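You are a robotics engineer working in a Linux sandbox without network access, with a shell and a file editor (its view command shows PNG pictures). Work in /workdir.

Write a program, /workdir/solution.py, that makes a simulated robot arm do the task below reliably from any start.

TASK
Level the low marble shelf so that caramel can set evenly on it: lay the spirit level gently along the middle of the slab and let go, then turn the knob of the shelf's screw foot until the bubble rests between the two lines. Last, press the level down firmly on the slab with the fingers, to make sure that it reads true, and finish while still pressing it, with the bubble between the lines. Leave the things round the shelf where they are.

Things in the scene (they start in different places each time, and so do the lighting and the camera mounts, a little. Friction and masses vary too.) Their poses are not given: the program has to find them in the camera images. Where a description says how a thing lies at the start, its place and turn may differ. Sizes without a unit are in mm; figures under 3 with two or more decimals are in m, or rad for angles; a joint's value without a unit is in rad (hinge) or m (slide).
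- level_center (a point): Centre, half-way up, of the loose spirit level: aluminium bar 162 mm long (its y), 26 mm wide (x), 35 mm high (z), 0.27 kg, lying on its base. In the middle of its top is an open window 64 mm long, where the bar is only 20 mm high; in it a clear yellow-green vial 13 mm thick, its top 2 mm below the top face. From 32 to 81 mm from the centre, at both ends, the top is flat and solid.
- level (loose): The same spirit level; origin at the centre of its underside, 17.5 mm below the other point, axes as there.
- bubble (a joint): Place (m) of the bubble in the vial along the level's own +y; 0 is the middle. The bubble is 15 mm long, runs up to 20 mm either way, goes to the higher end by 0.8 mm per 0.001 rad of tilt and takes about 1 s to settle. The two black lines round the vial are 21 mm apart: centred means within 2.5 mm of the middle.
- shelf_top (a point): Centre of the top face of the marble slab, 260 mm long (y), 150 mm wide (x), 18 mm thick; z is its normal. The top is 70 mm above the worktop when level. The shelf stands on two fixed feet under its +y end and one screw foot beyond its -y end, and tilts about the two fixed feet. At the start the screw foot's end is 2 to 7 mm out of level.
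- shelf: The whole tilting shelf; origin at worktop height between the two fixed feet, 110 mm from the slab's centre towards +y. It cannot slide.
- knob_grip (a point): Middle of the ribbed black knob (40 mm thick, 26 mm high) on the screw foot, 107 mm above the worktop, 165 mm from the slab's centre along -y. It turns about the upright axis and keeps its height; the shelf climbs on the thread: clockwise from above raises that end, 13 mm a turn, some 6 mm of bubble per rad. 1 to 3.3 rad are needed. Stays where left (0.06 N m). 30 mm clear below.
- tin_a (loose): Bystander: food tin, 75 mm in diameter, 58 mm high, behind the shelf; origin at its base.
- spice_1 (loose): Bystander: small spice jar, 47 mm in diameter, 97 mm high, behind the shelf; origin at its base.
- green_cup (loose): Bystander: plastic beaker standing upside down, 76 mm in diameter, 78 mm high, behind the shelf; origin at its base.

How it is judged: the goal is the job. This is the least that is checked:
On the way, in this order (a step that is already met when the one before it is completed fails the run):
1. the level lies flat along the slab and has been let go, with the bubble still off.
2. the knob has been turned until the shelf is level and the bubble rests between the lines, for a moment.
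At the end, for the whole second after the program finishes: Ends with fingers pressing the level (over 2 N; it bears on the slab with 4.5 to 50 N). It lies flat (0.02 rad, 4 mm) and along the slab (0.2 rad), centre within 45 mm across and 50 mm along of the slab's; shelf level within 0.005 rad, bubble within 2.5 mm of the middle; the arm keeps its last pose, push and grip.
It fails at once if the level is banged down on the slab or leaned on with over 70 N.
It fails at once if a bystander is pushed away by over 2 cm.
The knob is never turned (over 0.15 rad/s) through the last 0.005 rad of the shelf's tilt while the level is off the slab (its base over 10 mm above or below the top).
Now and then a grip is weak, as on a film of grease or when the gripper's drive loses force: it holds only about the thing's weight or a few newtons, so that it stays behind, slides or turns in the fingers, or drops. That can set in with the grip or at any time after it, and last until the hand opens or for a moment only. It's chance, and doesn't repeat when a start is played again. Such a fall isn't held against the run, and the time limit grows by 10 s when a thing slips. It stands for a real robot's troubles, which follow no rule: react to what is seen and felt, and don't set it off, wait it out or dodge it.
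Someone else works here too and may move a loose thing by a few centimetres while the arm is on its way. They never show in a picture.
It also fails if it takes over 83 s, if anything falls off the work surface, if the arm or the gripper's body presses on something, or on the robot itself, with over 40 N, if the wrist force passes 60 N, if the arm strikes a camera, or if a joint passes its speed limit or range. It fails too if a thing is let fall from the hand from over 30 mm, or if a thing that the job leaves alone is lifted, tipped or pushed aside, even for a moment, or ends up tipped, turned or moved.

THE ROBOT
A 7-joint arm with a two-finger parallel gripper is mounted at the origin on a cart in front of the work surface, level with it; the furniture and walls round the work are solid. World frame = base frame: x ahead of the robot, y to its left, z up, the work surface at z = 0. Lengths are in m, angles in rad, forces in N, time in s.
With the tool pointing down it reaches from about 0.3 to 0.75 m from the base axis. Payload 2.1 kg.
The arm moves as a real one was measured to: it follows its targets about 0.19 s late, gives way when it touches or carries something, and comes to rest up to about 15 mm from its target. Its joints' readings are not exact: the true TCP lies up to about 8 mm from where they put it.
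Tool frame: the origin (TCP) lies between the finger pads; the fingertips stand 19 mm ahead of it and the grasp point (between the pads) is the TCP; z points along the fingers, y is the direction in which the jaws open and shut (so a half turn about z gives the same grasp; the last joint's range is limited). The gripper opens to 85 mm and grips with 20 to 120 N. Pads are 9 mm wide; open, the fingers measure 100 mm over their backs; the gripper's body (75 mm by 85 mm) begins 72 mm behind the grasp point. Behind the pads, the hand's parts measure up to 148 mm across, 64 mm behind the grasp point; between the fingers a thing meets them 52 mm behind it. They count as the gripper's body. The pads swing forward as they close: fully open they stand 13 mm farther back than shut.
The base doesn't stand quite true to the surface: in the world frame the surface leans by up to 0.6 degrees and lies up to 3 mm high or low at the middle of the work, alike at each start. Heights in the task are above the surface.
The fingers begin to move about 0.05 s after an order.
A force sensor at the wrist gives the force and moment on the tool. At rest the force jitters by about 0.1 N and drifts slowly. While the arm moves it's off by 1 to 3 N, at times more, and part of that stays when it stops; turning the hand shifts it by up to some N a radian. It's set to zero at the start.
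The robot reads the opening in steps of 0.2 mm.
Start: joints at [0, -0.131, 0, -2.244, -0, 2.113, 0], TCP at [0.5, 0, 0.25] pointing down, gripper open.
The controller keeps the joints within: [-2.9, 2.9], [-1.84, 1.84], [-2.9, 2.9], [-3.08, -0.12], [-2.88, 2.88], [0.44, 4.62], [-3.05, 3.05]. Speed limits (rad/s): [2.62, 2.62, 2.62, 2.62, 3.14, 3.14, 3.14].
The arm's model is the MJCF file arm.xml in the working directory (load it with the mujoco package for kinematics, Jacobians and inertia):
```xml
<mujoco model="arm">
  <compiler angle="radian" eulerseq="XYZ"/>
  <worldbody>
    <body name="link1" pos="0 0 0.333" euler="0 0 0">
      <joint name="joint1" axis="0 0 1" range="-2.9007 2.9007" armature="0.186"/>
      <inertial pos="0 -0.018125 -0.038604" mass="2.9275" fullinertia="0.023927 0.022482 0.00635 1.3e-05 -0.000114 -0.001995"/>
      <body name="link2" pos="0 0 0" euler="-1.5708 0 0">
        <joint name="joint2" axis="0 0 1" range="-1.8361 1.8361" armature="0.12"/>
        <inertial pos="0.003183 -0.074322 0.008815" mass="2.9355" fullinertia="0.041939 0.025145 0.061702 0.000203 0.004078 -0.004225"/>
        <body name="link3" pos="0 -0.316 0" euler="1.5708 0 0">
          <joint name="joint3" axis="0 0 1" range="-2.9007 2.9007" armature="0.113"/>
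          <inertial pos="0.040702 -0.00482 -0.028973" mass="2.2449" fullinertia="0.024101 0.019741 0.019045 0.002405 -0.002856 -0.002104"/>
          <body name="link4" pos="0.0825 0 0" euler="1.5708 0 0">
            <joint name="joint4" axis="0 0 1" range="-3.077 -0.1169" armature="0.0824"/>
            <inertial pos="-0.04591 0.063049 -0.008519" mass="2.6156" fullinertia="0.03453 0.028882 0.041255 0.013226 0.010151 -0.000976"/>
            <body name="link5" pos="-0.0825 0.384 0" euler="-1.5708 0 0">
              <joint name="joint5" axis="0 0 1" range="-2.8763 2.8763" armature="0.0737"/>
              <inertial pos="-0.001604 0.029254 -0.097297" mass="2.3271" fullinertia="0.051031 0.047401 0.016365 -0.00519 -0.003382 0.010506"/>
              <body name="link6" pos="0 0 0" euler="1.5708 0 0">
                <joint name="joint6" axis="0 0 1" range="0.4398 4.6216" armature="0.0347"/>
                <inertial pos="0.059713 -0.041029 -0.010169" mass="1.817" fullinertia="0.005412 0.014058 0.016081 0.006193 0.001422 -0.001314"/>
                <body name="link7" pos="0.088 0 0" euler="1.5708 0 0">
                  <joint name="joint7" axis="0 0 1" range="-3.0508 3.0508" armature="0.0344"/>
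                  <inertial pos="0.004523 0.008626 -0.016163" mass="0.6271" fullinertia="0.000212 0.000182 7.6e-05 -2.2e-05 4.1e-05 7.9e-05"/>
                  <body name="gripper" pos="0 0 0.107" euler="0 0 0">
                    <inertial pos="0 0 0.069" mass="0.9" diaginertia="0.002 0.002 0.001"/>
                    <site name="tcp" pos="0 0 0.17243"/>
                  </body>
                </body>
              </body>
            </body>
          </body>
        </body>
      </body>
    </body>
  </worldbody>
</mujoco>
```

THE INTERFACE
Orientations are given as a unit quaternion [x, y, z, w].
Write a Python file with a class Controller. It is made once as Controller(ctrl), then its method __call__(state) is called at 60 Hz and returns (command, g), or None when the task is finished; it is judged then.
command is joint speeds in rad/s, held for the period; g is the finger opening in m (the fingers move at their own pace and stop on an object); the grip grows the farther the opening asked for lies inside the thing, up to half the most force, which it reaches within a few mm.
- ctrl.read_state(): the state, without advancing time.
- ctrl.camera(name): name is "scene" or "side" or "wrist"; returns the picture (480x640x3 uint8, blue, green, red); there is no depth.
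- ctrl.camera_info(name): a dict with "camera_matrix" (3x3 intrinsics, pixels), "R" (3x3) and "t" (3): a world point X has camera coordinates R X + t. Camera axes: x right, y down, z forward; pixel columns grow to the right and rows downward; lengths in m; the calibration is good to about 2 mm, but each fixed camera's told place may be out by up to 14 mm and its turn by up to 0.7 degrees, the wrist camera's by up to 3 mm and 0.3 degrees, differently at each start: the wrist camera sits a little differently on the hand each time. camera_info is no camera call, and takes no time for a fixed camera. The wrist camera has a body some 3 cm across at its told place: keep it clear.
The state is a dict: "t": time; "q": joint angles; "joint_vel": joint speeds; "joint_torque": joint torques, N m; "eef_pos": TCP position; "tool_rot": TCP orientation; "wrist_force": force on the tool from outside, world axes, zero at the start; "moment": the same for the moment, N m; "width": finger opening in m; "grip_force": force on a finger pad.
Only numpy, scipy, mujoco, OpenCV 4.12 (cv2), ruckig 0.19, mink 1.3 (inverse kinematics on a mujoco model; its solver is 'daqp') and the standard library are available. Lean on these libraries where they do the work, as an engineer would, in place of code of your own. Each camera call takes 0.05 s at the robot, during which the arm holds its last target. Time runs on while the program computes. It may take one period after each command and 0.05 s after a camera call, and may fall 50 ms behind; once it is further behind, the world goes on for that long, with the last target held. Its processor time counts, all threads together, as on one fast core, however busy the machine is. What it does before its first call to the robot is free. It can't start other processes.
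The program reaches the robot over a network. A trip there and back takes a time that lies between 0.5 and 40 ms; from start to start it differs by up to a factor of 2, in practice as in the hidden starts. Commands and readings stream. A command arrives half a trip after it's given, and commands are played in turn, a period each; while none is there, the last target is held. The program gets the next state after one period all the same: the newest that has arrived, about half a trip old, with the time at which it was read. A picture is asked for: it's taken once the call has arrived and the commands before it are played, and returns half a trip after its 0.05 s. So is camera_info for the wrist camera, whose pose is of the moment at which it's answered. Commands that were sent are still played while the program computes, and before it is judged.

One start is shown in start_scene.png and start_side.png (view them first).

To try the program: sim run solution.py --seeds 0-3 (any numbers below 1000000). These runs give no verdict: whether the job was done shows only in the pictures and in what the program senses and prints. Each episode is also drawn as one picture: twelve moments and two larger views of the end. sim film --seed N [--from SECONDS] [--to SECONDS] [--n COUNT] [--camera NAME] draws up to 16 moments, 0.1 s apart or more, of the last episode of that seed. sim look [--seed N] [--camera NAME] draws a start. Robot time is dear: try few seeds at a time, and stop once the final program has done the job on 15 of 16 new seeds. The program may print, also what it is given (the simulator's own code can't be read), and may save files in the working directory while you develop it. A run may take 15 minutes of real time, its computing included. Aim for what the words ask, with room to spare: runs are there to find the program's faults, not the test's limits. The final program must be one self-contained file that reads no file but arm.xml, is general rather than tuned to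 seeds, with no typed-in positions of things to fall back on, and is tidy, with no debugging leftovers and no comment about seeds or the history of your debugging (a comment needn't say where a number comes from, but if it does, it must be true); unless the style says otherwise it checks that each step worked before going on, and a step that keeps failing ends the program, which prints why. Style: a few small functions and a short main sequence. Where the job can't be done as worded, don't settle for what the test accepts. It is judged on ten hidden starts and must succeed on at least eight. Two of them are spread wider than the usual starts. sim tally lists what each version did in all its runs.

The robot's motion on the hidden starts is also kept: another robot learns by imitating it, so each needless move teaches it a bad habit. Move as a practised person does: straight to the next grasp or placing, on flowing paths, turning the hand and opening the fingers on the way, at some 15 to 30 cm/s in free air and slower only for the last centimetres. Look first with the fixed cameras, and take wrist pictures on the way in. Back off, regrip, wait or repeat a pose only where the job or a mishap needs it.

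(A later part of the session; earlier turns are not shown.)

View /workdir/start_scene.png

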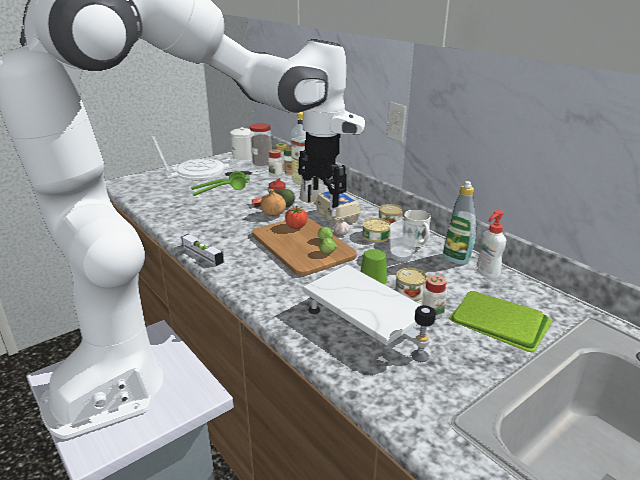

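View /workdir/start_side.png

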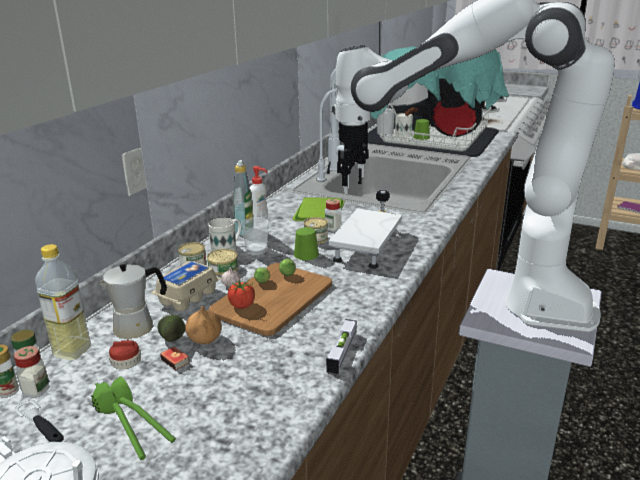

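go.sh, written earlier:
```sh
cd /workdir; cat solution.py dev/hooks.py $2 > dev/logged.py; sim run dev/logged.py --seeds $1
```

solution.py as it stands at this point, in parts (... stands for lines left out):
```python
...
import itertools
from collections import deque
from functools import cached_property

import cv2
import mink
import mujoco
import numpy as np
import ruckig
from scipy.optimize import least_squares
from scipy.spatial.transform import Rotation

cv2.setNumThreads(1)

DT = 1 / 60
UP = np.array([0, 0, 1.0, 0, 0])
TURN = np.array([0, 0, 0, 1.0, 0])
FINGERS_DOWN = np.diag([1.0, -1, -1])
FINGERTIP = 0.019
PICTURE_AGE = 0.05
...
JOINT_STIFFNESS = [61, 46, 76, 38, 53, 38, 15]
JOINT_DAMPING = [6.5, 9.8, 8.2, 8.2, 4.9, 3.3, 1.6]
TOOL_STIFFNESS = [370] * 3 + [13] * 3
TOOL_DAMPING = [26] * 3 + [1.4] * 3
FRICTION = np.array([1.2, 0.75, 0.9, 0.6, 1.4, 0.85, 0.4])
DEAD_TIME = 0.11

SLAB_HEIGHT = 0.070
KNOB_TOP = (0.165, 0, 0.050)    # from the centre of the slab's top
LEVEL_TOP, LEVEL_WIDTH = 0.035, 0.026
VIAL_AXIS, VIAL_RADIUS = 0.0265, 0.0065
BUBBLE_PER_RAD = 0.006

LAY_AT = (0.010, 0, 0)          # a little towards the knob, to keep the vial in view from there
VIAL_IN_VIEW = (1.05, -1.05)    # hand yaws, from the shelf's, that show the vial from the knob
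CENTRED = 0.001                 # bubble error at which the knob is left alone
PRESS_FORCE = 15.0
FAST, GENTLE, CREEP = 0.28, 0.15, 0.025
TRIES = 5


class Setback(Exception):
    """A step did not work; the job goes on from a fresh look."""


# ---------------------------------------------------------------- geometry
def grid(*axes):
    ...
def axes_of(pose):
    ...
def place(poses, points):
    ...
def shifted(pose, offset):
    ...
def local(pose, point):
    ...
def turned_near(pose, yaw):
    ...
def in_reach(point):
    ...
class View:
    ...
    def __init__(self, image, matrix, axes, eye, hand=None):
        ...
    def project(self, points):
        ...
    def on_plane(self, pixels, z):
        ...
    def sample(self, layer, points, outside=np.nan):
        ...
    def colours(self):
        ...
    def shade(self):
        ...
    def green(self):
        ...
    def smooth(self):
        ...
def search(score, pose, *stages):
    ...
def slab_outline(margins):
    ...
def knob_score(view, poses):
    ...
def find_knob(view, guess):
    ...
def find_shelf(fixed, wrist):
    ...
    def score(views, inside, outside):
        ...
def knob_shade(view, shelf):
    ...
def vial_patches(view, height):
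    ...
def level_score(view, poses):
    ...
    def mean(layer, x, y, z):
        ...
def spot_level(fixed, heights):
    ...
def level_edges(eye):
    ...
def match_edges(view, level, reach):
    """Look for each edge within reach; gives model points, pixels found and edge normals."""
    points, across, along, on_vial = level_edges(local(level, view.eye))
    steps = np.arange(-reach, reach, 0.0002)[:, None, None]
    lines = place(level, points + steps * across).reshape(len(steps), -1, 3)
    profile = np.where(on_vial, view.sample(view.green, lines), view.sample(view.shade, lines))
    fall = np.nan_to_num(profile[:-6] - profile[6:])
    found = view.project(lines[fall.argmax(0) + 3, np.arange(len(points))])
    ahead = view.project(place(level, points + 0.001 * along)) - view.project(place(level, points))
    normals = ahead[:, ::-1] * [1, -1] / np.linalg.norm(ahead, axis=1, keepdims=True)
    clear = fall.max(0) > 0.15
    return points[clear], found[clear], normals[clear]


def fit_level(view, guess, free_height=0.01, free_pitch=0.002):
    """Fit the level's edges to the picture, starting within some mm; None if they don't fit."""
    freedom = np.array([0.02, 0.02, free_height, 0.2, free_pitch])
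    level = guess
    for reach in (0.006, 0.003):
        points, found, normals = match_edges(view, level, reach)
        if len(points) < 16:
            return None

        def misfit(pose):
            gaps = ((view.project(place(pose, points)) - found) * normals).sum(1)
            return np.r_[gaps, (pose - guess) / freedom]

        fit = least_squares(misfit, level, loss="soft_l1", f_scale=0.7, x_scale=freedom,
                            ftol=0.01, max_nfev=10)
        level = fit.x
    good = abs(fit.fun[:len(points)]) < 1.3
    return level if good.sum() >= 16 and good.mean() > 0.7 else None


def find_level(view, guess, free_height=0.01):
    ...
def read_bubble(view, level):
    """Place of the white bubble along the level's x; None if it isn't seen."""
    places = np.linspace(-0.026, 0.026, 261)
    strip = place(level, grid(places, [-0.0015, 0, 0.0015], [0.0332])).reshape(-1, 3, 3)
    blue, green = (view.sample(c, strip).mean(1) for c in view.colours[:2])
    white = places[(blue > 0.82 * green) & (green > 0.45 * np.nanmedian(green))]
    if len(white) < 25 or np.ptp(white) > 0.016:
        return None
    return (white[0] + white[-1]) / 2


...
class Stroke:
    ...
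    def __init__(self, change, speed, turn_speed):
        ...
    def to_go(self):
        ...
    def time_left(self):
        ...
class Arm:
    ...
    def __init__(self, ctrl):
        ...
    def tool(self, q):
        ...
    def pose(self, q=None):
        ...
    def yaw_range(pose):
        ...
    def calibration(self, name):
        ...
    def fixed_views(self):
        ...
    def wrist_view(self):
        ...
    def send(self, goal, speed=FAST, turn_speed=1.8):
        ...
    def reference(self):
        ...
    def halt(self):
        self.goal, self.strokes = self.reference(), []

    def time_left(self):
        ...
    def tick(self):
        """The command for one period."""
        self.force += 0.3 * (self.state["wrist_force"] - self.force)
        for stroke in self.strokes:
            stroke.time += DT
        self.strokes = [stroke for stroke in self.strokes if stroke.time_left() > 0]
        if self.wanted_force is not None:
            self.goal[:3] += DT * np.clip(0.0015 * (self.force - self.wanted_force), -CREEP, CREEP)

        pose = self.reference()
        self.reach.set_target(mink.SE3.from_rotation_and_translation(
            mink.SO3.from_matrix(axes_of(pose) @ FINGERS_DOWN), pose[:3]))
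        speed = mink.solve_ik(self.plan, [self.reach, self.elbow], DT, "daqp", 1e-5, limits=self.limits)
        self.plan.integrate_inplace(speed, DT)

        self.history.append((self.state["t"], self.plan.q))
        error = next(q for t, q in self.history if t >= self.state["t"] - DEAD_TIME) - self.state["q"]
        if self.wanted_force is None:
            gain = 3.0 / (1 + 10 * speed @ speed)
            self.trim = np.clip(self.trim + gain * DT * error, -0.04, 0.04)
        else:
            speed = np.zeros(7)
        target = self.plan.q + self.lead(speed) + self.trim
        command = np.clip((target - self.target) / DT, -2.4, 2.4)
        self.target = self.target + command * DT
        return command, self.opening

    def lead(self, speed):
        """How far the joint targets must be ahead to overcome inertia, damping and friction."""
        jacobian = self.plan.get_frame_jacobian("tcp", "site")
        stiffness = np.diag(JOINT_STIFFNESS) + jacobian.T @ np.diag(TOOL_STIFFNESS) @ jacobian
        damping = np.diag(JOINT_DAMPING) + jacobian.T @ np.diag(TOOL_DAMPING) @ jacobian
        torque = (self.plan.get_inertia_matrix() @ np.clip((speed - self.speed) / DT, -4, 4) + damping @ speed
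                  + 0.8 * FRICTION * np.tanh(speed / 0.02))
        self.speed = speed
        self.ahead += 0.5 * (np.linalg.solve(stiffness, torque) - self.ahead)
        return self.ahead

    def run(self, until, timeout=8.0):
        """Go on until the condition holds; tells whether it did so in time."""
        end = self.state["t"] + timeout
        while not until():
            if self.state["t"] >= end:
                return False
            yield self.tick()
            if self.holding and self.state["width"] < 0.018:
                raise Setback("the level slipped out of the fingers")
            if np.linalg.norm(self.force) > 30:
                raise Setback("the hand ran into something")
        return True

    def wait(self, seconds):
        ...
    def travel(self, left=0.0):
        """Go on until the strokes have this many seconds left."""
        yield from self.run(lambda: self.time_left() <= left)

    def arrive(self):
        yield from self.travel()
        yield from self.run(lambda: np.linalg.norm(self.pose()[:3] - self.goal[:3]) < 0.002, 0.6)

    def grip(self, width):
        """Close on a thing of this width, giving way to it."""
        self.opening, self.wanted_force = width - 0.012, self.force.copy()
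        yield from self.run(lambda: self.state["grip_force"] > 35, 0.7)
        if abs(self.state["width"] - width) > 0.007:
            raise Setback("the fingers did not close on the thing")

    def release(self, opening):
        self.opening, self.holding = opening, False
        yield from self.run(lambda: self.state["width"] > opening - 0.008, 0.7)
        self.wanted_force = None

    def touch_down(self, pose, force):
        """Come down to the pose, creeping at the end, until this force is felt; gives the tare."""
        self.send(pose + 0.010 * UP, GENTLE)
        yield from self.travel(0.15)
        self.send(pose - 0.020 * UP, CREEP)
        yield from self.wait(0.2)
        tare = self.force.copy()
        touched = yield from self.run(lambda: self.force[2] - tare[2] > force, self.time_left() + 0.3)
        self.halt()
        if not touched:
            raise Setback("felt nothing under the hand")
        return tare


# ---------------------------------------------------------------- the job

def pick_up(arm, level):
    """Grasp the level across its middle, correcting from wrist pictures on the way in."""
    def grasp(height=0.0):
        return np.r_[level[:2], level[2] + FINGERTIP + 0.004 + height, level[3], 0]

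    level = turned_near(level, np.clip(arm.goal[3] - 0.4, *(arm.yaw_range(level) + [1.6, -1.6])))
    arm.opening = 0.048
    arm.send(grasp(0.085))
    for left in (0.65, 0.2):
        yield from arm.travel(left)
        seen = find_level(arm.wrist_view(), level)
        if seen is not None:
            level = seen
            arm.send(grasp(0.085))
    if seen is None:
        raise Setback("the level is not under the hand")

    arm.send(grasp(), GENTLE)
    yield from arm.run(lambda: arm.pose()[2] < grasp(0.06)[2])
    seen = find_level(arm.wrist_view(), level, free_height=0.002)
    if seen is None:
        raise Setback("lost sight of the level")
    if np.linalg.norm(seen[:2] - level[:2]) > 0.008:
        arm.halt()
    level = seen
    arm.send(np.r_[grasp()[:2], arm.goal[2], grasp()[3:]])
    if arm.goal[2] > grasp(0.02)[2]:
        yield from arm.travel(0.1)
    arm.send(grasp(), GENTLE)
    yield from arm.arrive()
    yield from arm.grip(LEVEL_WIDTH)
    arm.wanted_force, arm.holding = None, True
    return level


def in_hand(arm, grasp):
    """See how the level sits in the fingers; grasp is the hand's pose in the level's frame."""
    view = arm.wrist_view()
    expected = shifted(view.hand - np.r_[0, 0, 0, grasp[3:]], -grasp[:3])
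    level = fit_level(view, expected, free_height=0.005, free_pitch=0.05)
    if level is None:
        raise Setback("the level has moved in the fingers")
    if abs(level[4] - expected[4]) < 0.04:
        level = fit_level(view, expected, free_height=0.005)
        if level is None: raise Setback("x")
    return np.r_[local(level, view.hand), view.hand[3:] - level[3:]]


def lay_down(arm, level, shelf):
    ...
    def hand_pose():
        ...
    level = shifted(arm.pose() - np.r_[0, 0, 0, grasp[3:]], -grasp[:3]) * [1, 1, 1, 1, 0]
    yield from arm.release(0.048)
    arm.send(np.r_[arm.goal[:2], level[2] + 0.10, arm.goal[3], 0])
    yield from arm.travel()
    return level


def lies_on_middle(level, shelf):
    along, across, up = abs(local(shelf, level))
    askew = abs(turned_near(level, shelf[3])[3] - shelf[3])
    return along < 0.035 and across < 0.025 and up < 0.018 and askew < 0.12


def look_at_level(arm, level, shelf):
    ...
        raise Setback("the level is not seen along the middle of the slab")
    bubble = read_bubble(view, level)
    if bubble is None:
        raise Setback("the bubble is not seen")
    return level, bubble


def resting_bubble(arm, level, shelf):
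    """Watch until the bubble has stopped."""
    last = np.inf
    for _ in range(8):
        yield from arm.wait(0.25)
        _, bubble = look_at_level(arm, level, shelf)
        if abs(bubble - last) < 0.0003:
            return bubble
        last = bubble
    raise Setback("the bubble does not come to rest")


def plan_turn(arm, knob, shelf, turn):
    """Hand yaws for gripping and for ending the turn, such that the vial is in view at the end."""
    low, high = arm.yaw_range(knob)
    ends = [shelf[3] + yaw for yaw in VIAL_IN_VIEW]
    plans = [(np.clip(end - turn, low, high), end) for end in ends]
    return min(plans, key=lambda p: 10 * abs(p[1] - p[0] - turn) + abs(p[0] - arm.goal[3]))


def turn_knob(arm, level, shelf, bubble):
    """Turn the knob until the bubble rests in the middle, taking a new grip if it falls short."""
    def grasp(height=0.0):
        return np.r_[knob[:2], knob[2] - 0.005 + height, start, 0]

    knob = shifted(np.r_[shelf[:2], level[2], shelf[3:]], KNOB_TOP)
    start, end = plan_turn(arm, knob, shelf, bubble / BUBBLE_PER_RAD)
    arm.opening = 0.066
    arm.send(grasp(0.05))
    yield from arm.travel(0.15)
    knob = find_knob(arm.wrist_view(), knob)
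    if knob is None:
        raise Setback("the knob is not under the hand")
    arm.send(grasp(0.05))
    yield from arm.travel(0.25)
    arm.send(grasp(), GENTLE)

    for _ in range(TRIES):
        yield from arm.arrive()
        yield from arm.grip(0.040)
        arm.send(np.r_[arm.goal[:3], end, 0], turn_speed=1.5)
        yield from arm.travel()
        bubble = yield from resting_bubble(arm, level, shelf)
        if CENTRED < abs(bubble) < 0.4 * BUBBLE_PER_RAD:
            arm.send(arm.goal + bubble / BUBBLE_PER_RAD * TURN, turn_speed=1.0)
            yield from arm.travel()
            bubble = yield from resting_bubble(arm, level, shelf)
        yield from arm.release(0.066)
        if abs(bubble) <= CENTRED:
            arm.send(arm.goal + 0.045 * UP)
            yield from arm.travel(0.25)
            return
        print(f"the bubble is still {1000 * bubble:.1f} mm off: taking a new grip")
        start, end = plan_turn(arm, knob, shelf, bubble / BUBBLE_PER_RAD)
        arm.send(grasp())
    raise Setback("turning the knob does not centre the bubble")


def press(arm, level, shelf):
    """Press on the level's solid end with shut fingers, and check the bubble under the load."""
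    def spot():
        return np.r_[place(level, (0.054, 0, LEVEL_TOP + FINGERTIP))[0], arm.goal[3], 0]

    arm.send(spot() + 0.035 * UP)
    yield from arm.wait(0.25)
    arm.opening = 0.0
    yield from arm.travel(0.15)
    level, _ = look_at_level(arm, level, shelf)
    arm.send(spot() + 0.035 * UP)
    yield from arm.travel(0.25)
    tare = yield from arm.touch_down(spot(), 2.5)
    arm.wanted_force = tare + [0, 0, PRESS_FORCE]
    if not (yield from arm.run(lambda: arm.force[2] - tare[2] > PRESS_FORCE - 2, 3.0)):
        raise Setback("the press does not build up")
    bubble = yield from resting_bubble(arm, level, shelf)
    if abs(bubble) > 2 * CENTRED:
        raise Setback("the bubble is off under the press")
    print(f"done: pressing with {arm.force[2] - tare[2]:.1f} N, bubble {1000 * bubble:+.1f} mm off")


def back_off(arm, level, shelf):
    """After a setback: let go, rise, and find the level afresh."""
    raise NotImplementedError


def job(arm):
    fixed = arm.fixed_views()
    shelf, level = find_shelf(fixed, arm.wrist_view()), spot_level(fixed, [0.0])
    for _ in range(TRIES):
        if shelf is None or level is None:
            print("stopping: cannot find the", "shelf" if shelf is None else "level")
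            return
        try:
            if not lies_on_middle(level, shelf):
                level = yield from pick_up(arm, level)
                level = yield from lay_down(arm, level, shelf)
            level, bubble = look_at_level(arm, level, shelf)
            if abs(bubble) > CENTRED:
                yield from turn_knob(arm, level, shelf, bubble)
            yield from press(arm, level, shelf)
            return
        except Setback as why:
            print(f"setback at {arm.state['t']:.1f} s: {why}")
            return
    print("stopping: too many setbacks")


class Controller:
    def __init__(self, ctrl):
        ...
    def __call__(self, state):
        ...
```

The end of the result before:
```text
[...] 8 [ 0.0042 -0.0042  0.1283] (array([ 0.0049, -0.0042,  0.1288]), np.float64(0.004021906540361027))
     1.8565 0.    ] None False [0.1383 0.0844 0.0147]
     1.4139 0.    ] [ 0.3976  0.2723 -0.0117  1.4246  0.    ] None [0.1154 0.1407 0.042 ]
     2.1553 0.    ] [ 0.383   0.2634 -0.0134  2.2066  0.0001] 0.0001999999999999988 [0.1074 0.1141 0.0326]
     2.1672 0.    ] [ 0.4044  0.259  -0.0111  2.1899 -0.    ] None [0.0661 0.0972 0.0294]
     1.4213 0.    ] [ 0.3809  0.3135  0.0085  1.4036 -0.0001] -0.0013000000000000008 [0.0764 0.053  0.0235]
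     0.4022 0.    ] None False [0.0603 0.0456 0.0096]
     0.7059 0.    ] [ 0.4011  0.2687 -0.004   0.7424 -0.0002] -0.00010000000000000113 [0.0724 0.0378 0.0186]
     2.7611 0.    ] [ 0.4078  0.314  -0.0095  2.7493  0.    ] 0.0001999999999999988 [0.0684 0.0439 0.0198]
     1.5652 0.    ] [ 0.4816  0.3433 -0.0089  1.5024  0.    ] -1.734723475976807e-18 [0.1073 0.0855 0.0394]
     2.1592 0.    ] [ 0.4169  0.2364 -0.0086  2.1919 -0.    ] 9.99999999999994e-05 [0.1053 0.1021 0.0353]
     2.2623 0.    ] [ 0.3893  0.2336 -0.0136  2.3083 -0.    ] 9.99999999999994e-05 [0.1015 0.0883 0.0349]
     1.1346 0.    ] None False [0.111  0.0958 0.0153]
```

```bash
cd /workdir; python - <<'E'
s=open('solution.py').read()
def R(a,b,n=1):
    global s
    assert a in s,a
    s=s.replace(a,b)
def between(a,b,new):
    global s
    i=s.index(a); j=s.index(b,i); s=s[:i]+new+s[j:]
R("from scipy.optimize","from scipy.ndimage import label\nfrom scipy.optimize")
between("    white = places[","\n\n# -----",'''    runs, count = label((blue > 0.82 * green) & (green > 0.45 * np.nanmedian(green)))
    bubble = max((places[runs == i + 1] for i in range(count)), key=len, default=[0])
    return np.mean(bubble) if 0.006 < np.ptp(bubble) < 0.016 else None
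''')
R("return points[clear], found[clear], normals[clear]","return points[clear], found[clear], normals[clear], on_vial[clear]")
R("points, found, normals = match_edges","points, found, normals, on_vial = match_edges")
R("level if good.sum() >= 16 and good.mean() > 0.7 else None","level if good[on_vial].sum() >= 10 and good[~on_vial].sum() >= 4 and good.mean() > 0.7 else None")
between("    def touch_down","\n\n# -----",'''    def touch_down(self, pose, margin):
        """Come down towards the pose, creeping within the margin, until something is felt.

        Gives the force that was read just before the touch.
        """
        self.send(pose + margin * UP, GENTLE)
        yield from self.travel(0.15)
        self.send(pose - 0.020 * UP, CREEP)
        yield from self.wait(0.25)
        tare = self.force.copy()
        touched = yield from self.run(lambda: self.force[2] - tare[2] > 2.5, self.time_left() + 0.3)
        self.halt()
        if not touched:
            raise Setback("felt nothing under the hand")
        return tare
''')
between("def in_hand","def lies_on_middle",'''def sits_firmly(arm, grasp):
    """Is the level where it was gripped? Grasp is the hand's place in the level's frame."""
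    view = arm.wrist_view()
    expected = shifted(view.hand, -grasp)
    level = fit_level(view, expected, free_height=0.005)
    return (level is not None and np.all(abs(local(expected, level)) < 0.005)
            and arm.state["grip_force"] > FIRM_GRIP)


def set_down(arm, pose, slipped):
    """Lower the held level until it bears, and let go. One that has slipped is pushed flat first."""
    tare = yield from arm.touch_down(pose, 0.03 if slipped else 0.011)
    arm.wanted_force = tare + [0, 0, 14 if slipped else 4]
    if slipped:
        yield from arm.run(lambda: arm.force[2] - tare[2] > 12, 3.0)
    yield from arm.wait(0.15)
    yield from arm.release(LEVEL_OPENING)


def lay_down(arm, level, shelf):
    """Carry the held level to the middle of the slab, set it down gently and let go."""
    origin = arm.goal.copy()
    grasp = local(level, arm.pose())
    above = shifted(turned_near(shifted(shelf, LAY_AT), origin[3] - 0.5), grasp) + 0.035 * UP
    arm.send(np.r_[origin[:2], above[2], origin[3], 0])
    yield from arm.travel(0.45)
    if not sits_firmly(arm, grasp):
        arm.halt()
        yield from set_down(arm, origin, slipped=True)
        raise Setback("the grip on the level is weak")
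    arm.send(above)
    yield from arm.travel(0.4)
    yield from set_down(arm, above - 0.035 * UP, slipped=not sits_firmly(arm, grasp))
    level = shifted(arm.pose(), -grasp) * [1, 1, 1, 1, 0]
    arm.send(arm.goal + 0.075 * UP)
    yield from arm.travel()
    return level


''')
R("arm.opening = 0.048","arm.opening = LEVEL_OPENING"); R("0.066\n","KNOB_OPENING\n"); R("release(0.066)","release(KNOB_OPENING)")
R("PRESS_FORCE = 15.0\n","PRESS_FORCE = 15.0\nFIRM_GRIP = 35.0\nLEVEL_OPENING, KNOB_OPENING = 0.048, 0.066\n")
R('self.state["grip_force"] > 35','self.state["grip_force"] > FIRM_GRIP')
R("touch_down(spot(), 2.5)","touch_down(spot(), 0.008)")
open('solution.py','w').write(s)
E
sh dev/go.sh 3 dev/x1.py;  python dev/show.py - 12 32
```

View /workdir/pics/w.png

View /workdir/pics/p.png

```text
seed 3: ran (25.47 s, 0.25 s of it while the program computed)
  peaks (forces smoothed over 0.04 s; joint_speed as a share of its limit): {'wrist_N': 15.44, 'joint_speed': 0.58}; upsets: ['level was moved 25 mm at 0.8 s']
  printed:
    the bubble is still -1.7 mm off: taking a new grip
    done: pressing with 14.9 N, bubble -0.1 mm off
    run_19465948887
seed 3 drawn, picture: /workdir/pics/film_16_3.png
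1 run
0.00 2 find_shelf [ 0.5118 -0.2064  0.07   -1.5216 -0.    ]
0.00 2 spot_level [0.3797 0.2512 0.     2.1553 0.    ]
1.19 3 find_level [ 0.3736  0.2871 -0.004  -0.935   0.    ]
1.69 4 find_level [ 0.3758  0.2922 -0.0012 -0.9392 -0.0004]
2.19 5 find_level [ 0.3765  0.2921 -0.     -0.9361 -0.0007]
3.51 6 fit_level [ 0.3761  0.294   0.0257 -0.9339  0.0003]
5.56 7 fit_level [ 0.4962 -0.1548  0.1016 -1.4493  0.0023]
7.87 8 find_level [ 0.513  -0.2175  0.0682 -1.5218 -0.    ]
7.87 8 read_bubble -11.0
8.07 9 find_level [ 0.5133 -0.2178  0.068  -1.5217  0.0002]
8.07 9 read_bubble -12.1
8.27 10 find_level [ 0.5133 -0.2177  0.0679 -1.5214  0.0004]
8.27 10 read_bubble -12.7
8.47 11 find_level [ 0.5133 -0.218   0.0677 -1.5222  0.0004]
8.47 11 read_bubble -12.9
8.67 12 find_level [ 0.5132 -0.2176  0.0679 -1.5222  0.0001]
8.67 12 read_bubble -12.5
8.88 13 find_level [ 0.5133 -0.2178  0.0675 -1.5215  0.0001]
8.88 13 read_bubble -12.2
9.07 14 find_level [ 0.5133 -0.2176  0.0681 -1.5222  0.0002]
9.07 14 read_bubble -11.7
9.28 15 find_level [ 0.5133 -0.2175  0.0676 -1.5212  0.0002]
9.28 15 read_bubble -11.2
9.47 16 find_level [ 0.5132 -0.2176  0.0677 -1.5209  0.0001]
9.47 16 read_bubble -10.9
10.44 17 find_knob [ 0.5109 -0.3712  0.1177 -1.5216  0.    ]
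13.53 18 find_level [ 0.5067 -0.2149  0.066  -1.5265  0.0001]
13.53 18 read_bubble -0.4
13.78 19 find_level [ 0.5065 -0.2148  0.0657 -1.5273  0.0001]
13.78 19 read_bubble 0.7
14.03 20 find_level [ 0.5066 -0.215   0.0659 -1.5269  0.0001]
14.03 20 read_bubble 1.6
14.28 21 find_level [ 0.5065 -0.2149  0.0658 -1.5252  0.0001]
14.28 21 read_bubble 1.4
15.22 22 find_level [ 0.5067 -0.215   0.0658 -1.5276  0.    ]
15.22 22 read_bubble -0.8
15.47 23 find_level [ 0.5067 -0.215   0.0657 -1.528   0.    ]
15.47 23 read_bubble -1.2
15.72 24 find_level [ 0.5067 -0.2152  0.0658 -1.529  -0.    ]
15.72 24 read_bubble -1.6
15.97 25 find_level [ 0.5067 -0.2149  0.0656 -1.5278 -0.0001]
15.97 25 read_bubble -1.7
18.46 26 find_level [ 0.5041 -0.2108  0.0592 -1.532  -0.0003]
18.46 26 read_bubble -1.3
18.71 27 find_level [ 0.5066 -0.2149  0.0658 -1.5266  0.0001]
18.71 27 read_bubble -0.2
18.96 28 find_level [ 0.5067 -0.2149  0.0658 -1.5286  0.0001]
18.96 28 read_bubble 0.3
19.21 29 find_level [ 0.5066 -0.215   0.0658 -1.5278  0.0001]
19.21 29 read_bubble 0.5
20.68 30 find_level [ 0.5107 -0.2161  0.0677 -1.5281 -0.0004]
20.68 30 read_bubble -0.1
23.75 31 find_level [ 0.512  -0.2169  0.0677 -1.5061 -0.0007]
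23.75 31 read_bubble -0.0
24.00 32 find_level [ 0.5121 -0.2171  0.0677 -1.5038 -0.0008]
24.00 32 read_bubble -0.1
```

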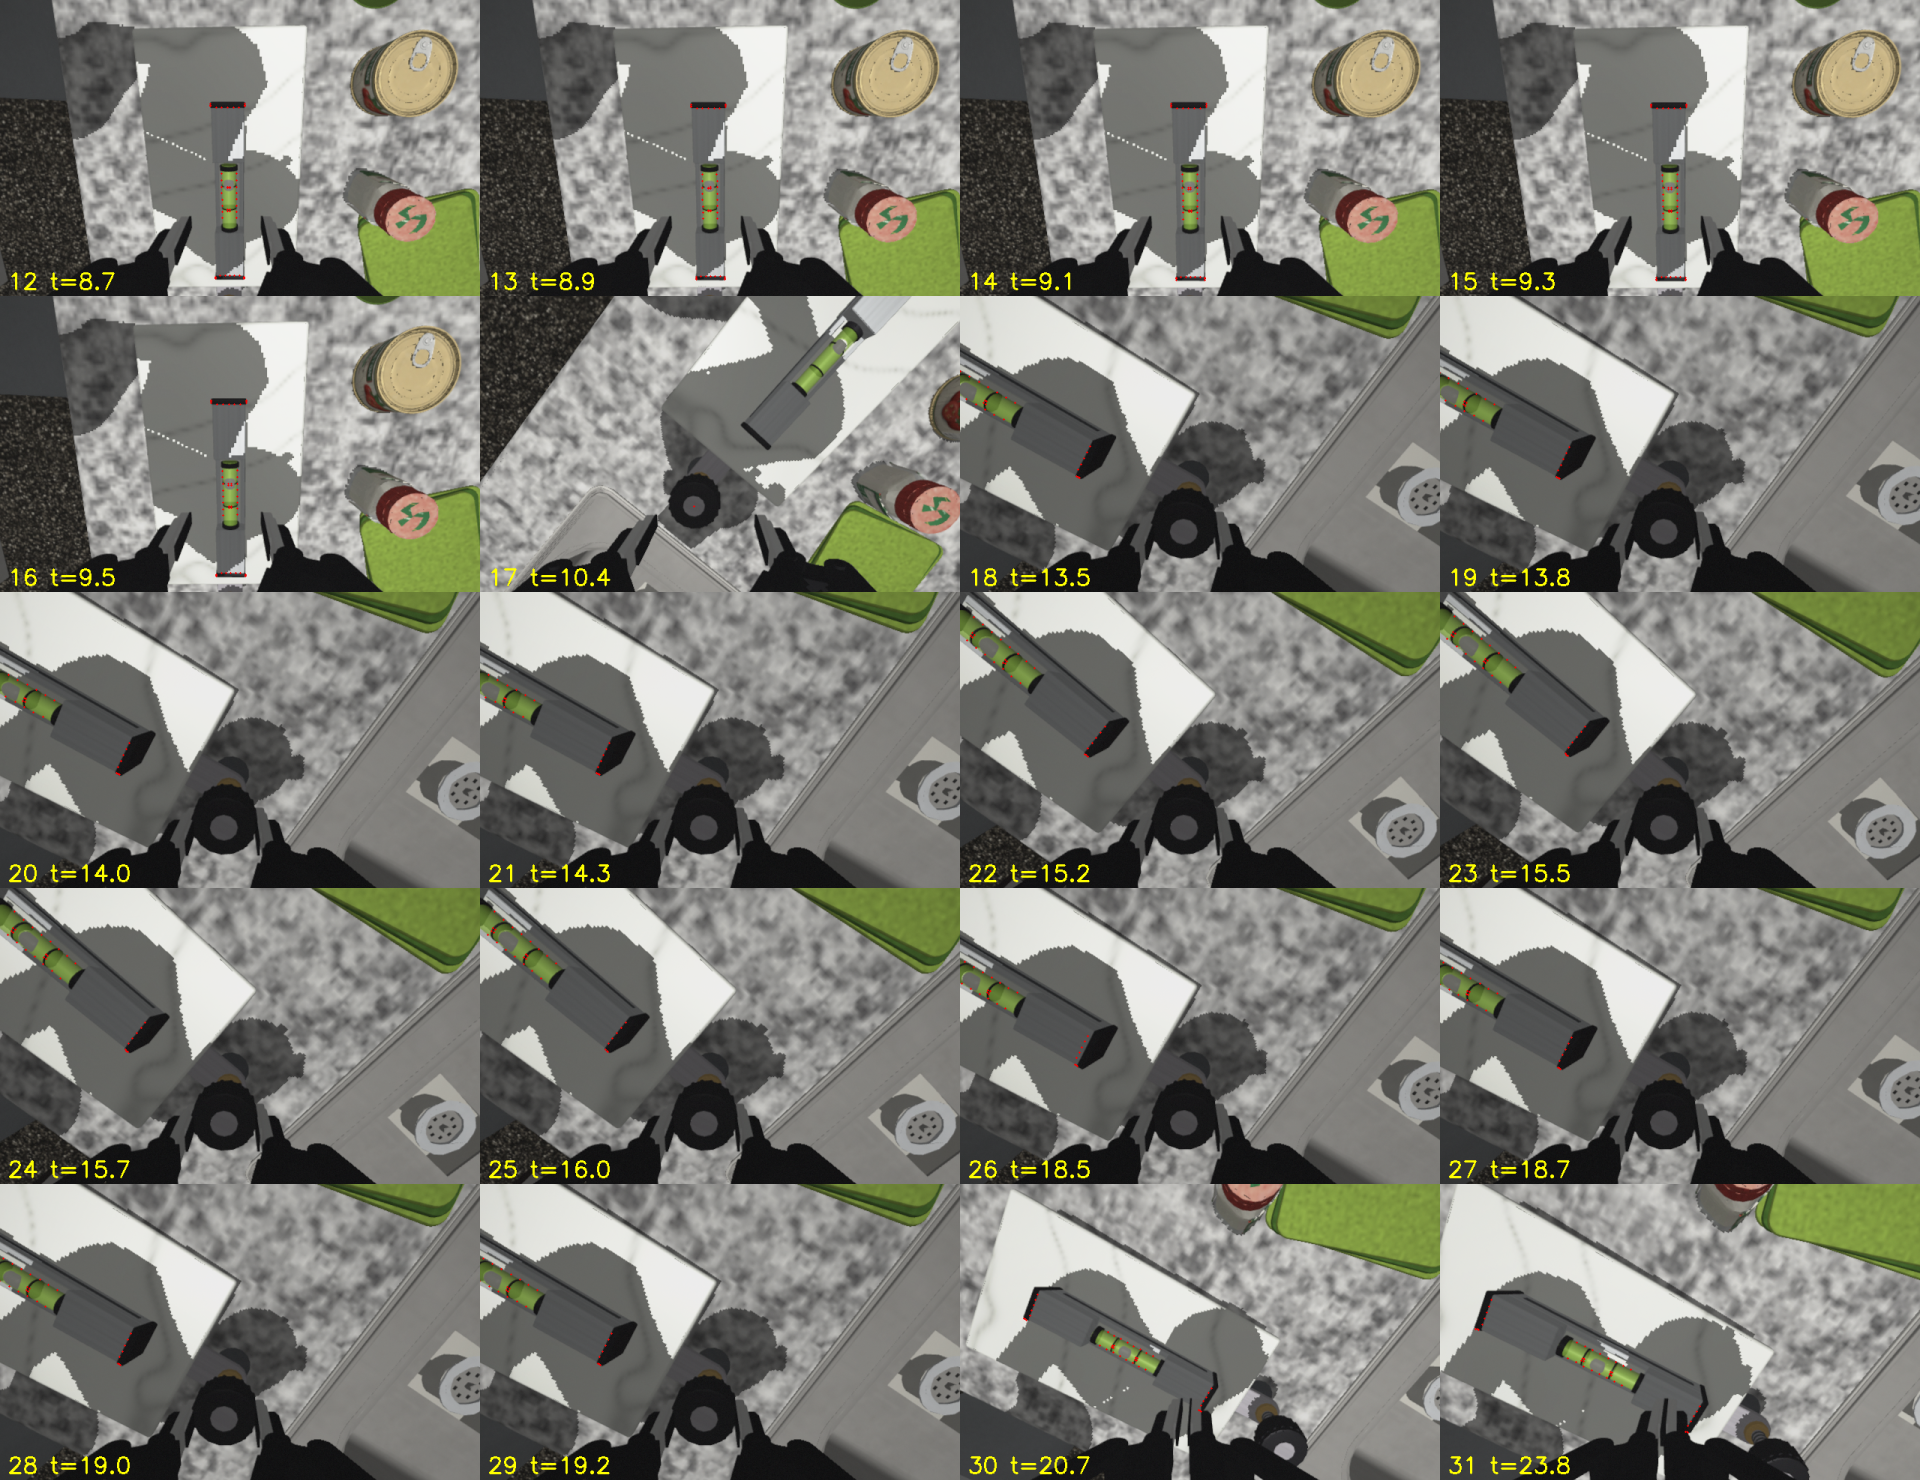

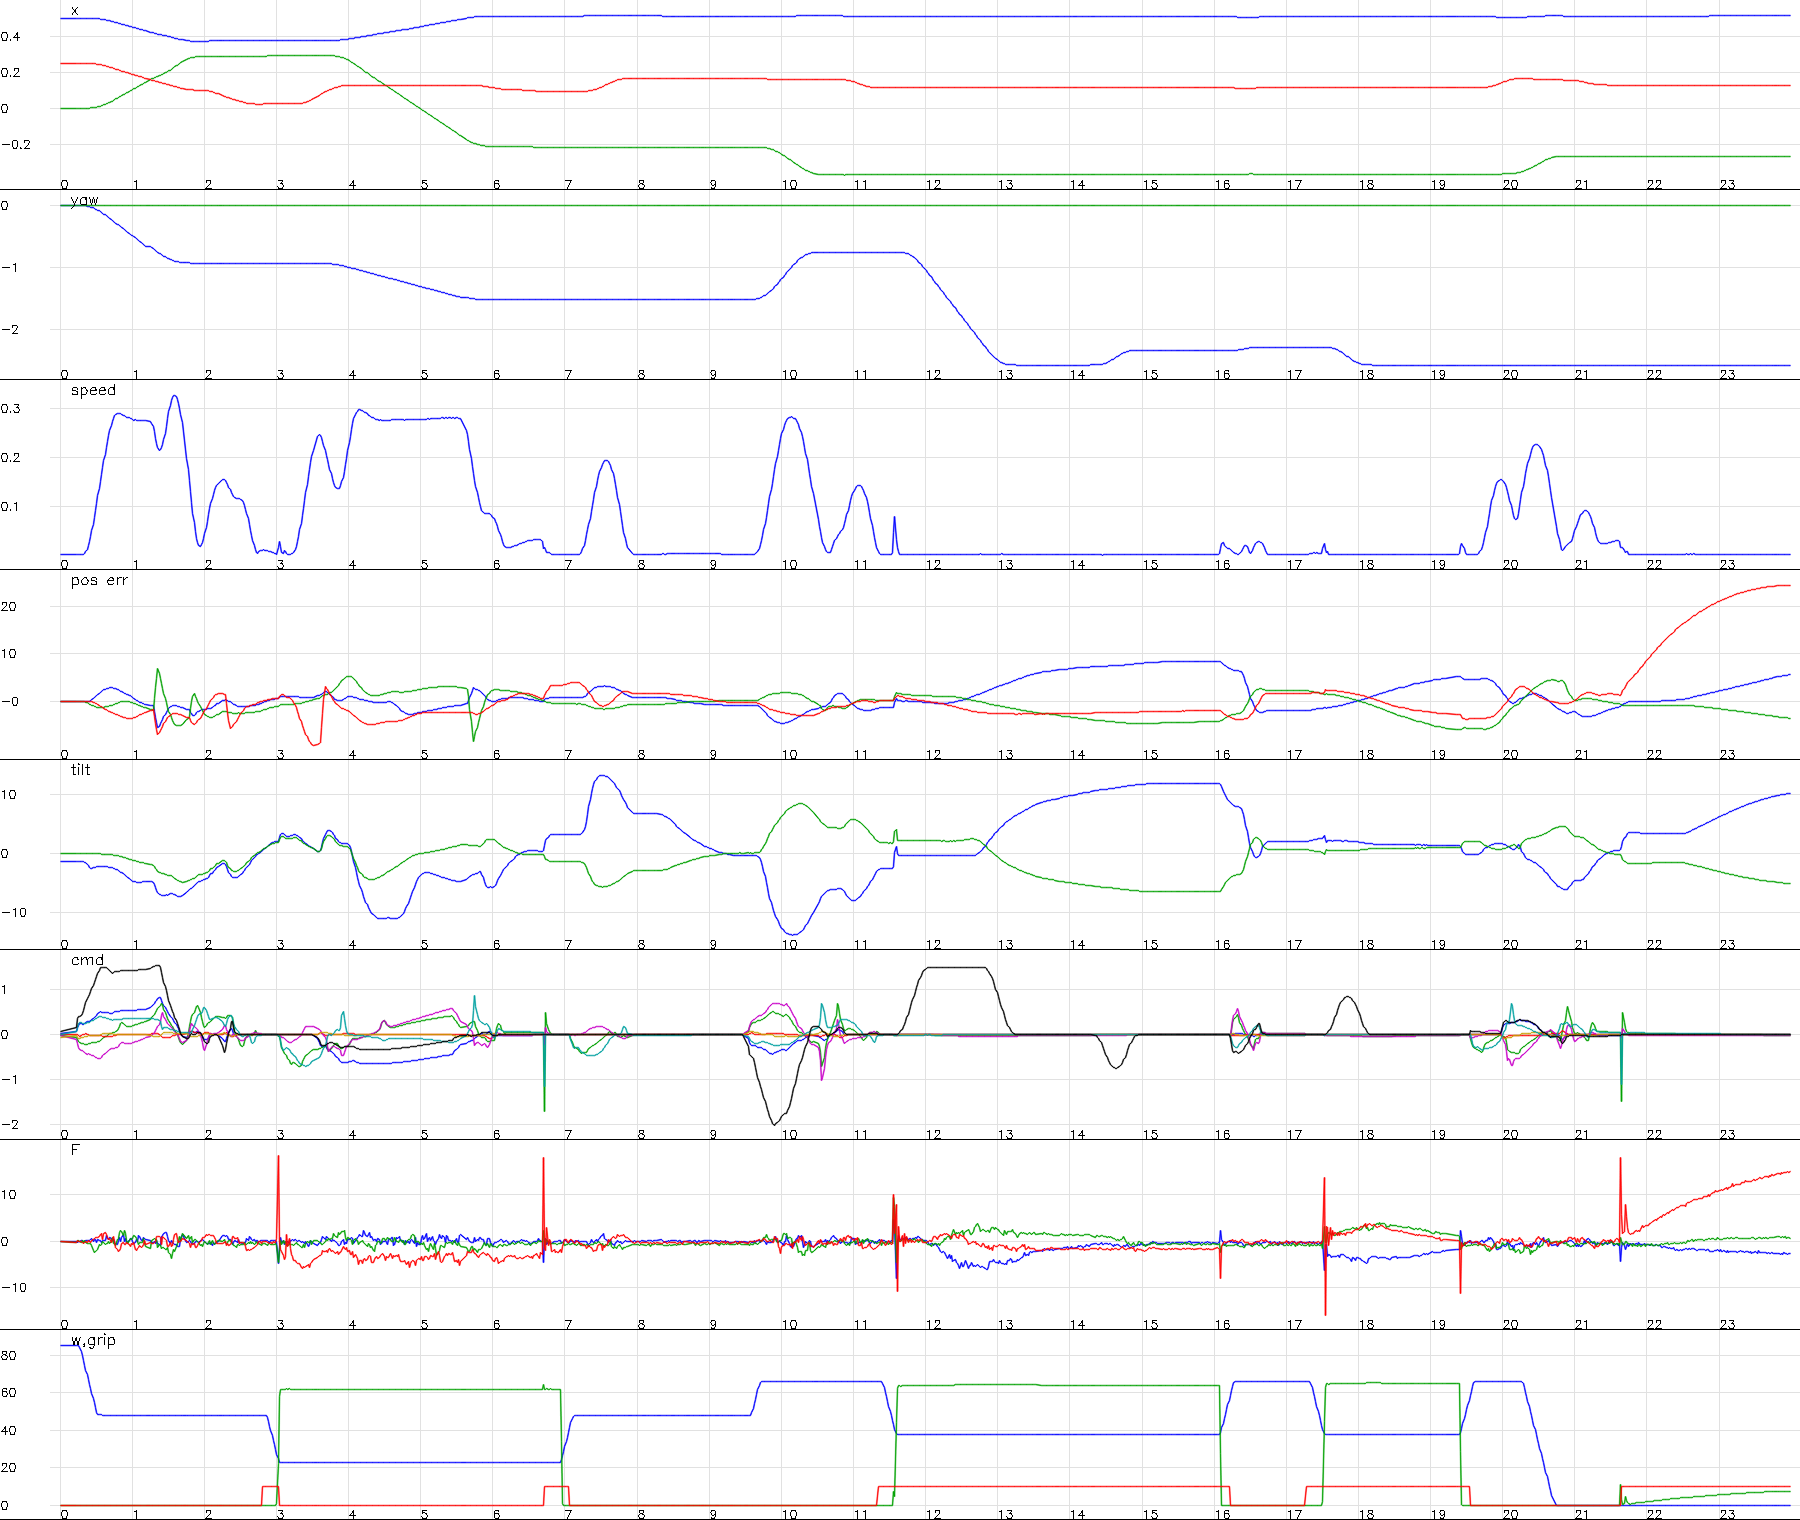

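```bash
cd /workdir; cat > dev/bub.py <<'E'
import sys; sys.path[:0]=['.','dev']
from solution import *
import pickle,glob
np.set_printoptions(precision=2,suppress=True,linewidth=220)
for fn in sys.argv[1:]:
    log,pics,ev=pickle.load(open(glob.glob('data/run_*%s.pkl'%fn)[0],'rb'))
    A={k:np.array([l[k] for l in log]) for k in log[0]}; t=A['t']
    B=np.array([(e[1]+DT,e[4]*1e3) for e in ev if e[0]=='read_bubble' and e[4] is not None])
    t0=t[np.argmax(A['soft']&(A['eef_pos'][:,2]>0.07))]
    grip=(A['grip_force']>30)&(A['width']>0.033); turn=np.cumsum(np.r_[0,np.diff(A['q'][:,0]-A['q'][:,6])]*grip)
    def sim(p):
        ts=np.arange(t0,t[-1]+.1,.005); u=p[2]-p[3]*np.interp(ts,t,turn); b,v=p[4],0; o=[]
        for x in u: v+=.005*(p[0]**2*(x-b)-2*p[1]*p[0]*v); b+=.005*v; b=min(20,max(-20,b)); o.append(b)
        return np.interp(B[:,0],ts,o)-B[:,1]
    r=least_squares(lambda p:np.r_[sim(p),p[4]*.05],[2,.45,B[0,1],6,0]); print(fn,'w,zeta,b,gain,b0',r.x,'first',B[0,0]-t0,B[0,1],'turned',turn[-1],'\n',r.fun)
E
python dev/bub.py 19465948887
python - <<'E'
import sys; sys.path[:0]=['/workdir']
from solution import *
R=np.array([[0,1,0],[.9614,0,.2752],[.2752,0,-.9614]]); K=np.array([[349.8,0,319],[0,349.8,240],[0,0,1]])
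for yaw in np.arange(-1.6,1.61,.15):
    Z=Rotation.from_euler('z',yaw).as_matrix(); v=View(None,K,Z@R.T,Z@[-.079,.0098,.152]+[0,0,.115])
    u=v.project(np.array([[-.155-.012,0,.103],[-.155,0,.103]])); print(round(yaw,2),u.round(),min(u[0,0],639-u[0,0],u[0,1]).round())
E
```

```text
19465948887 w,zeta,b,gain,b0 [  2.36   0.39 -11.47   6.26  -7.64] first 1.166666666666666 -11.0 turned -1.867039345935429 
 [-1.24 -0.36  0.27  0.67  0.54  0.53  0.26 -0.09 -0.32 -0.92 -0.05  0.03  0.35  0.08 -0.18 -0.2  -0.25  0.46 -0.13 -0.17 -0.05  0.26  0.22  0.32 -0.38]
-1.6 [[-23. 309.]
 [  0. 308.]] -23.0
-1.45 [[-34. 263.]
 [-10. 266.]] -34.0
-1.3 [[-38. 215.]
 [-12. 221.]] -38.0
-1.15 [[-34. 164.]
 [ -8. 175.]] -34.0
-1.0 [[-21. 113.]
 [  5. 129.]] -21.0
-0.85 [[ 2. 64.]
 [27. 84.]] 2.0
-0.7 [[34. 17.]
 [58. 42.]] 17.0
-0.55 [[ 77. -25.]
 [ 97.   5.]] -25.0
-0.4 [[128. -59.]
 [144. -26.]] -59.0
-0.25 [[186. -84.]
 [197. -48.]] -84.0
-0.1 [[250. -97.]
 [254. -60.]] -97.0
0.05 [[315. -99.]
 [314. -62.]] -99.0
0.2 [[380. -89.]
 [372. -53.]] -89.0
0.35 [[441. -68.]
 [428. -34.]] -68.0
0.5 [[496. -37.]
 [478.  -6.]] -37.0
0.65 [[543.   2.]
 [521.  29.]] 2.0
0.8 [[580.  48.]
 [556.  69.]] 48.0
0.95 [[608.  97.]
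 [582. 114.]] 31.0
1.1 [[626. 147.]
 [599. 160.]] 13.0
1.25 [[634. 198.]
 [608. 206.]] 5.0
1.4 [[634. 247.]
 [609. 251.]] 5.0
1.55 [[627. 294.]
 [603. 294.]] 12.0
```

```bash
cd /workdir; python - <<'E'
s=open('solution.py').read()
def R(a,b,n=1):
    global s
    assert a in s,a
    s=s.replace(a,b)
def between(a,b,new):
    global s
    i=s.index(a); j=s.index(b,i); s=s[:i]+new+s[j:]
R("LAY_AT = (0.010,","LAY_AT = (0.016,"); R("VIAL_IN_VIEW = (1.05, -1.05)","VIAL_IN_VIEW = (0.9, -0.78)")
R("0.28, 0.15, 0.025","0.28, 0.15, 0.02")
R("BUBBLE_PER_RAD = 0.006\n","BUBBLE_PER_RAD = 0.006\nBUBBLE_SWING = -0.95 + 2.15j    # decay and frequency of its swing, in 1/s\n")
R("""        self.goal, self.strokes = self.reference(), []
""","""        self.goal, self.strokes, self.speed = self.reference(), [], np.zeros(7)
""")
R("""        else:
            speed = np.zeros(7)
        target = self.plan.q + self.lead(speed) + self.trim
""","""            self.ahead += 0.5 * (self.lead(speed) - self.ahead)
        self.speed = speed
        target = self.plan.q + self.ahead + self.trim
""")
R("""        self.speed = speed
        self.ahead += 0.5 * (np.linalg.solve(stiffness, torque) - self.ahead)
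        return self.ahead
""","""        return np.linalg.solve(stiffness, torque)
""")
R("np.clip(0.0015 * (self.force - self.wanted_force), -CREEP, CREEP)","np.clip(0.003 * (self.force - self.wanted_force), -0.03, 0.03)")
between("    def grip(self","    def release",'''    def grip(self, width):
        """Close on a thing of this width, giving way to it; a grip that feels weak is taken anew."""
        for _ in range(3):
            self.opening, self.wanted_force = width - 0.012, self.force.copy()
            firm = yield from self.run(lambda: self.state["grip_force"] > FIRM_GRIP, 0.7)
            if abs(self.state["width"] - width) > 0.007:
                break
            if firm:
                return
            yield from self.release(width + 0.02)
        raise Setback("the fingers get no firm grip")

''')
between("def pick_up","def sits_firmly",'''def approach(arm, thing, hover, find, moments):
    """Head for the hover pose of a thing, correcting it from pictures at these seconds to go."""
    arm.send(hover(thing))
    for left in moments + (0.0,):
        yield from arm.travel(left)
        seen = find(arm.wrist_view(), thing)
        if seen is not None:
            thing = seen
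            arm.send(hover(thing))
            if left <= moments[-1]:
                return thing
    raise Setback("the wrist camera does not show what the hand came for")


def pick_up(arm, level):
    """Grasp the level across its middle."""
    def grasp(level, height=0.0):
        return np.r_[level[:2], level[2] + FINGERTIP + 0.004 + height, level[3], 0]

    level = turned_near(level, np.clip(arm.goal[3] - 0.4, *(arm.yaw_range(level) + [1.6, -1.6])))
    arm.opening = LEVEL_OPENING
    level = yield from approach(arm, level, lambda l: grasp(l, 0.09), find_level, (0.8, 0.35))
    arm.send(grasp(level), GENTLE)
    yield from arm.run(lambda: arm.pose()[2] < grasp(level, 0.068)[2])
    seen = find_level(arm.wrist_view(), level, free_height=0.005)
    if seen is None:
        raise Setback("lost sight of the level")
    if np.linalg.norm(seen[:2] - level[:2]) > 0.012:
        arm.halt()
        arm.send(np.r_[seen[:2], arm.goal[2], seen[3], 0])
        yield from arm.travel(0.1)
    arm.send(grasp(seen), GENTLE)
    yield from arm.arrive()
    yield from arm.grip(LEVEL_WIDTH)
    arm.wanted_force, arm.holding = None, True
    return seen


''')
between("def resting_bubble","def plan_turn",'''def resting_bubble(arm, level, shelf):
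    """Where the bubble comes to rest, from its damped swing; if near the middle, see it settle."""
    times, places = [], []
    while len(times) < 20:
        yield from arm.wait(0.15)
        times.append(arm.state["t"])
        places.append(look_at_level(arm, level, shelf)[1])
        if len(times) >= 6:
            swing = np.exp(BUBBLE_SWING * (np.array(times) - times[-1]))
            rest, *size = np.linalg.lstsq(np.c_[np.ones(len(times)), swing.real, swing.imag], places)[0]
            if abs(rest) > 0.003 or np.hypot(*size) < 0.0012:
                return rest
    raise Setback("the bubble does not come to rest")


''')
between("    def grasp(height=0.0):\n        return np.r_[knob","    for _ in range(TRIES)",'''    def grasp(knob, height=0.0):
        return np.r_[knob[:2], knob[2] - 0.005 + height, start, 0]

    knob = shifted(np.r_[shelf[:2], level[2], shelf[3:]], KNOB_TOP)
    start, end = plan_turn(arm, knob, shelf, bubble / BUBBLE_PER_RAD)
    arm.opening = KNOB_OPENING
    knob = yield from approach(arm, knob, lambda k: grasp(k, 0.055), find_knob, (0.3,))
    arm.send(grasp(knob), GENTLE)

''')
R("        arm.send(grasp())\n    raise","        arm.send(grasp(knob))\n    raise")
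between("    def spot():","    tare = yield from arm.touch_down(spot",'''    def spot(level):
        return np.r_[place(level, (0.054, 0, LEVEL_TOP + FINGERTIP))[0], arm.goal[3], 0]

    arm.send(spot(level) + 0.035 * UP)
    yield from arm.wait(0.25)
    arm.opening = 0.0
    yield from arm.travel(0.25)
    level, _ = look_at_level(arm, level, shelf)
    arm.send(spot(level) + 0.035 * UP)
    yield from arm.travel(0.3)
''')
R("touch_down(spot(), 0.008)","touch_down(spot(level), 0.007)")
R("0.03 if slipped else 0.011","0.03 if slipped else 0.010")
R("along < 0.035","along < 0.04")
between("def back_off","def job",'''def find_again(arm, level):
    """After a setback: let go without dropping anything, rise, and find the level afresh."""
    arm.halt()
    if arm.holding and arm.state["width"] > HELD_WIDTH:
        yield from arm.touch_down(np.r_[arm.goal[:2], FINGERTIP, arm.goal[3:]], arm.goal[2] - FINGERTIP)
    yield from arm.release(max(arm.state["width"] + 0.02, LEVEL_OPENING) if arm.opening else 0.0)
    arm.send(np.r_[arm.goal[:2], max(arm.goal[2], 0.19), arm.goal[3], 0])
    yield from arm.travel()
    yield from arm.wait(0.2)
    view = arm.wrist_view()
    starts = [patch for height in (0, SLAB_HEIGHT / 2, SLAB_HEIGHT) for patch in vial_patches(view, height)]
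    for start in sorted(starts, key=lambda pose: -level_score(view, pose[None])[0])[:4]:
        if (level := fit_level(view, start, free_height=0.02, free_pitch=0.05)) is not None:
            return level
    return spot_level(arm.fixed_views(), [0.0, SLAB_HEIGHT])


''')
R("""{why}")
            return
""","""{why}")
            level = yield from find_again(arm, level)
""")
R('self.state["width"] < 0.018','self.state["width"] < HELD_WIDTH')
R("FIRM_GRIP = 35.0\n","FIRM_GRIP = 35.0\nHELD_WIDTH = 0.018              # fingers closer than this have lost the level\n")
open('solution.py','w').write(s)
E
cat > dev/x1.py <<'E'
_tkn=turn_knob
def turn_knob(arm, level, shelf, bubble):
    for i in range(14):
        yield from arm.wait(0.2); level,bubble=look_at_level(arm,level,shelf)
    yield from _tkn(arm,level,shelf,bubble)
E
sh dev/go.sh 4-6 dev/x1.py | tee out.txt; python dev/bub.py $(grep -o 'run_[0-9]*' out.txt | cut -c5-)
```

```text
seed 4: ran (21.08 s, 0.12 s of it while the program computed)
  peaks (forces smoothed over 0.04 s; joint_speed as a share of its limit): {'wrist_N': 16.43, 'joint_speed': 0.48}
  printed:
    done: pressing with 15.5 N, bubble -0.5 mm off
    run_19641180576
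seed 5: ran (22.81 s, 0.11 s of it while the program computed)
  peaks (forces smoothed over 0.04 s; joint_speed as a share of its limit): {'wrist_N': 16.59, 'joint_speed': 0.64}
  printed:
    done: pressing with 15.0 N, bubble -0.0 mm off
    run_19640079881
seed 6: ran (20.1 s, 0.18 s of it while the program computed)
  peaks (forces smoothed over 0.04 s; joint_speed as a share of its limit): {'wrist_N': 15.52, 'joint_speed': 0.48}
  printed:
    setback at 14.1 s: the level is not seen along the middle of the slab
    done: pressing with 14.9 N, bubble -0.9 mm off
    run_19634322828
seed 4 drawn, picture: /workdir/pics/film_19_4.png
seed 5 drawn, picture: /workdir/pics/film_19_5.png
seed 6 drawn, picture: /workdir/pics/film_19_6.png
3 run
19641180576 w,zeta,b,gain,b0 [  2.45   0.36  -9.38   5.7  -16.17] first 1.1499666666666677 -7.5 turned -1.5534540022175096 
 [-0.18 -0.18 -0.08  0.12  0.21  0.05 -0.07 -0.1  -0.06 -0.08 -0.03 -0.05  0.11  0.13  0.19  0.14  0.08  0.   -0.08  0.03 -0.01  0.01 -0.02 -0.07 -0.18 -0.23 -0.12  0.06  0.04  0.14  0.14  0.14 -0.81]
19640079881 w,zeta,b,gain,b0 [  2.39   0.37 -17.7    5.93 -15.1 ] first 1.1666666666666679 -18.3 turned -2.930660221543237 
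 [ 0.   -0.03 -0.08 -0.01 -0.1   0.11  0.07  0.07 -0.09 -0.01  0.05 -0.01  0.03 -0.02  0.05 -0.03 -0.07 -0.02  0.02  0.08 -0.02  0.02 -0.04 -0.24 -0.32 -0.07 -0.    0.17  0.25  0.24  0.04 -0.75]
19634322828 w,zeta,b,gain,b0 [  1.52   0.65 -11.01   5.51  -5.43] first 1.1499666666666668 -9.799999999999999 turned -1.8311949180913853 
 [ 0.69 -0.24 -0.57 -0.57 -0.27 -0.08 -0.    0.14  0.32  0.14  0.08  0.23  0.08  0.03  0.08 -0.89  0.74 -0.2  -0.12 -0.03  0.16  0.15  0.14 -0.27]
```

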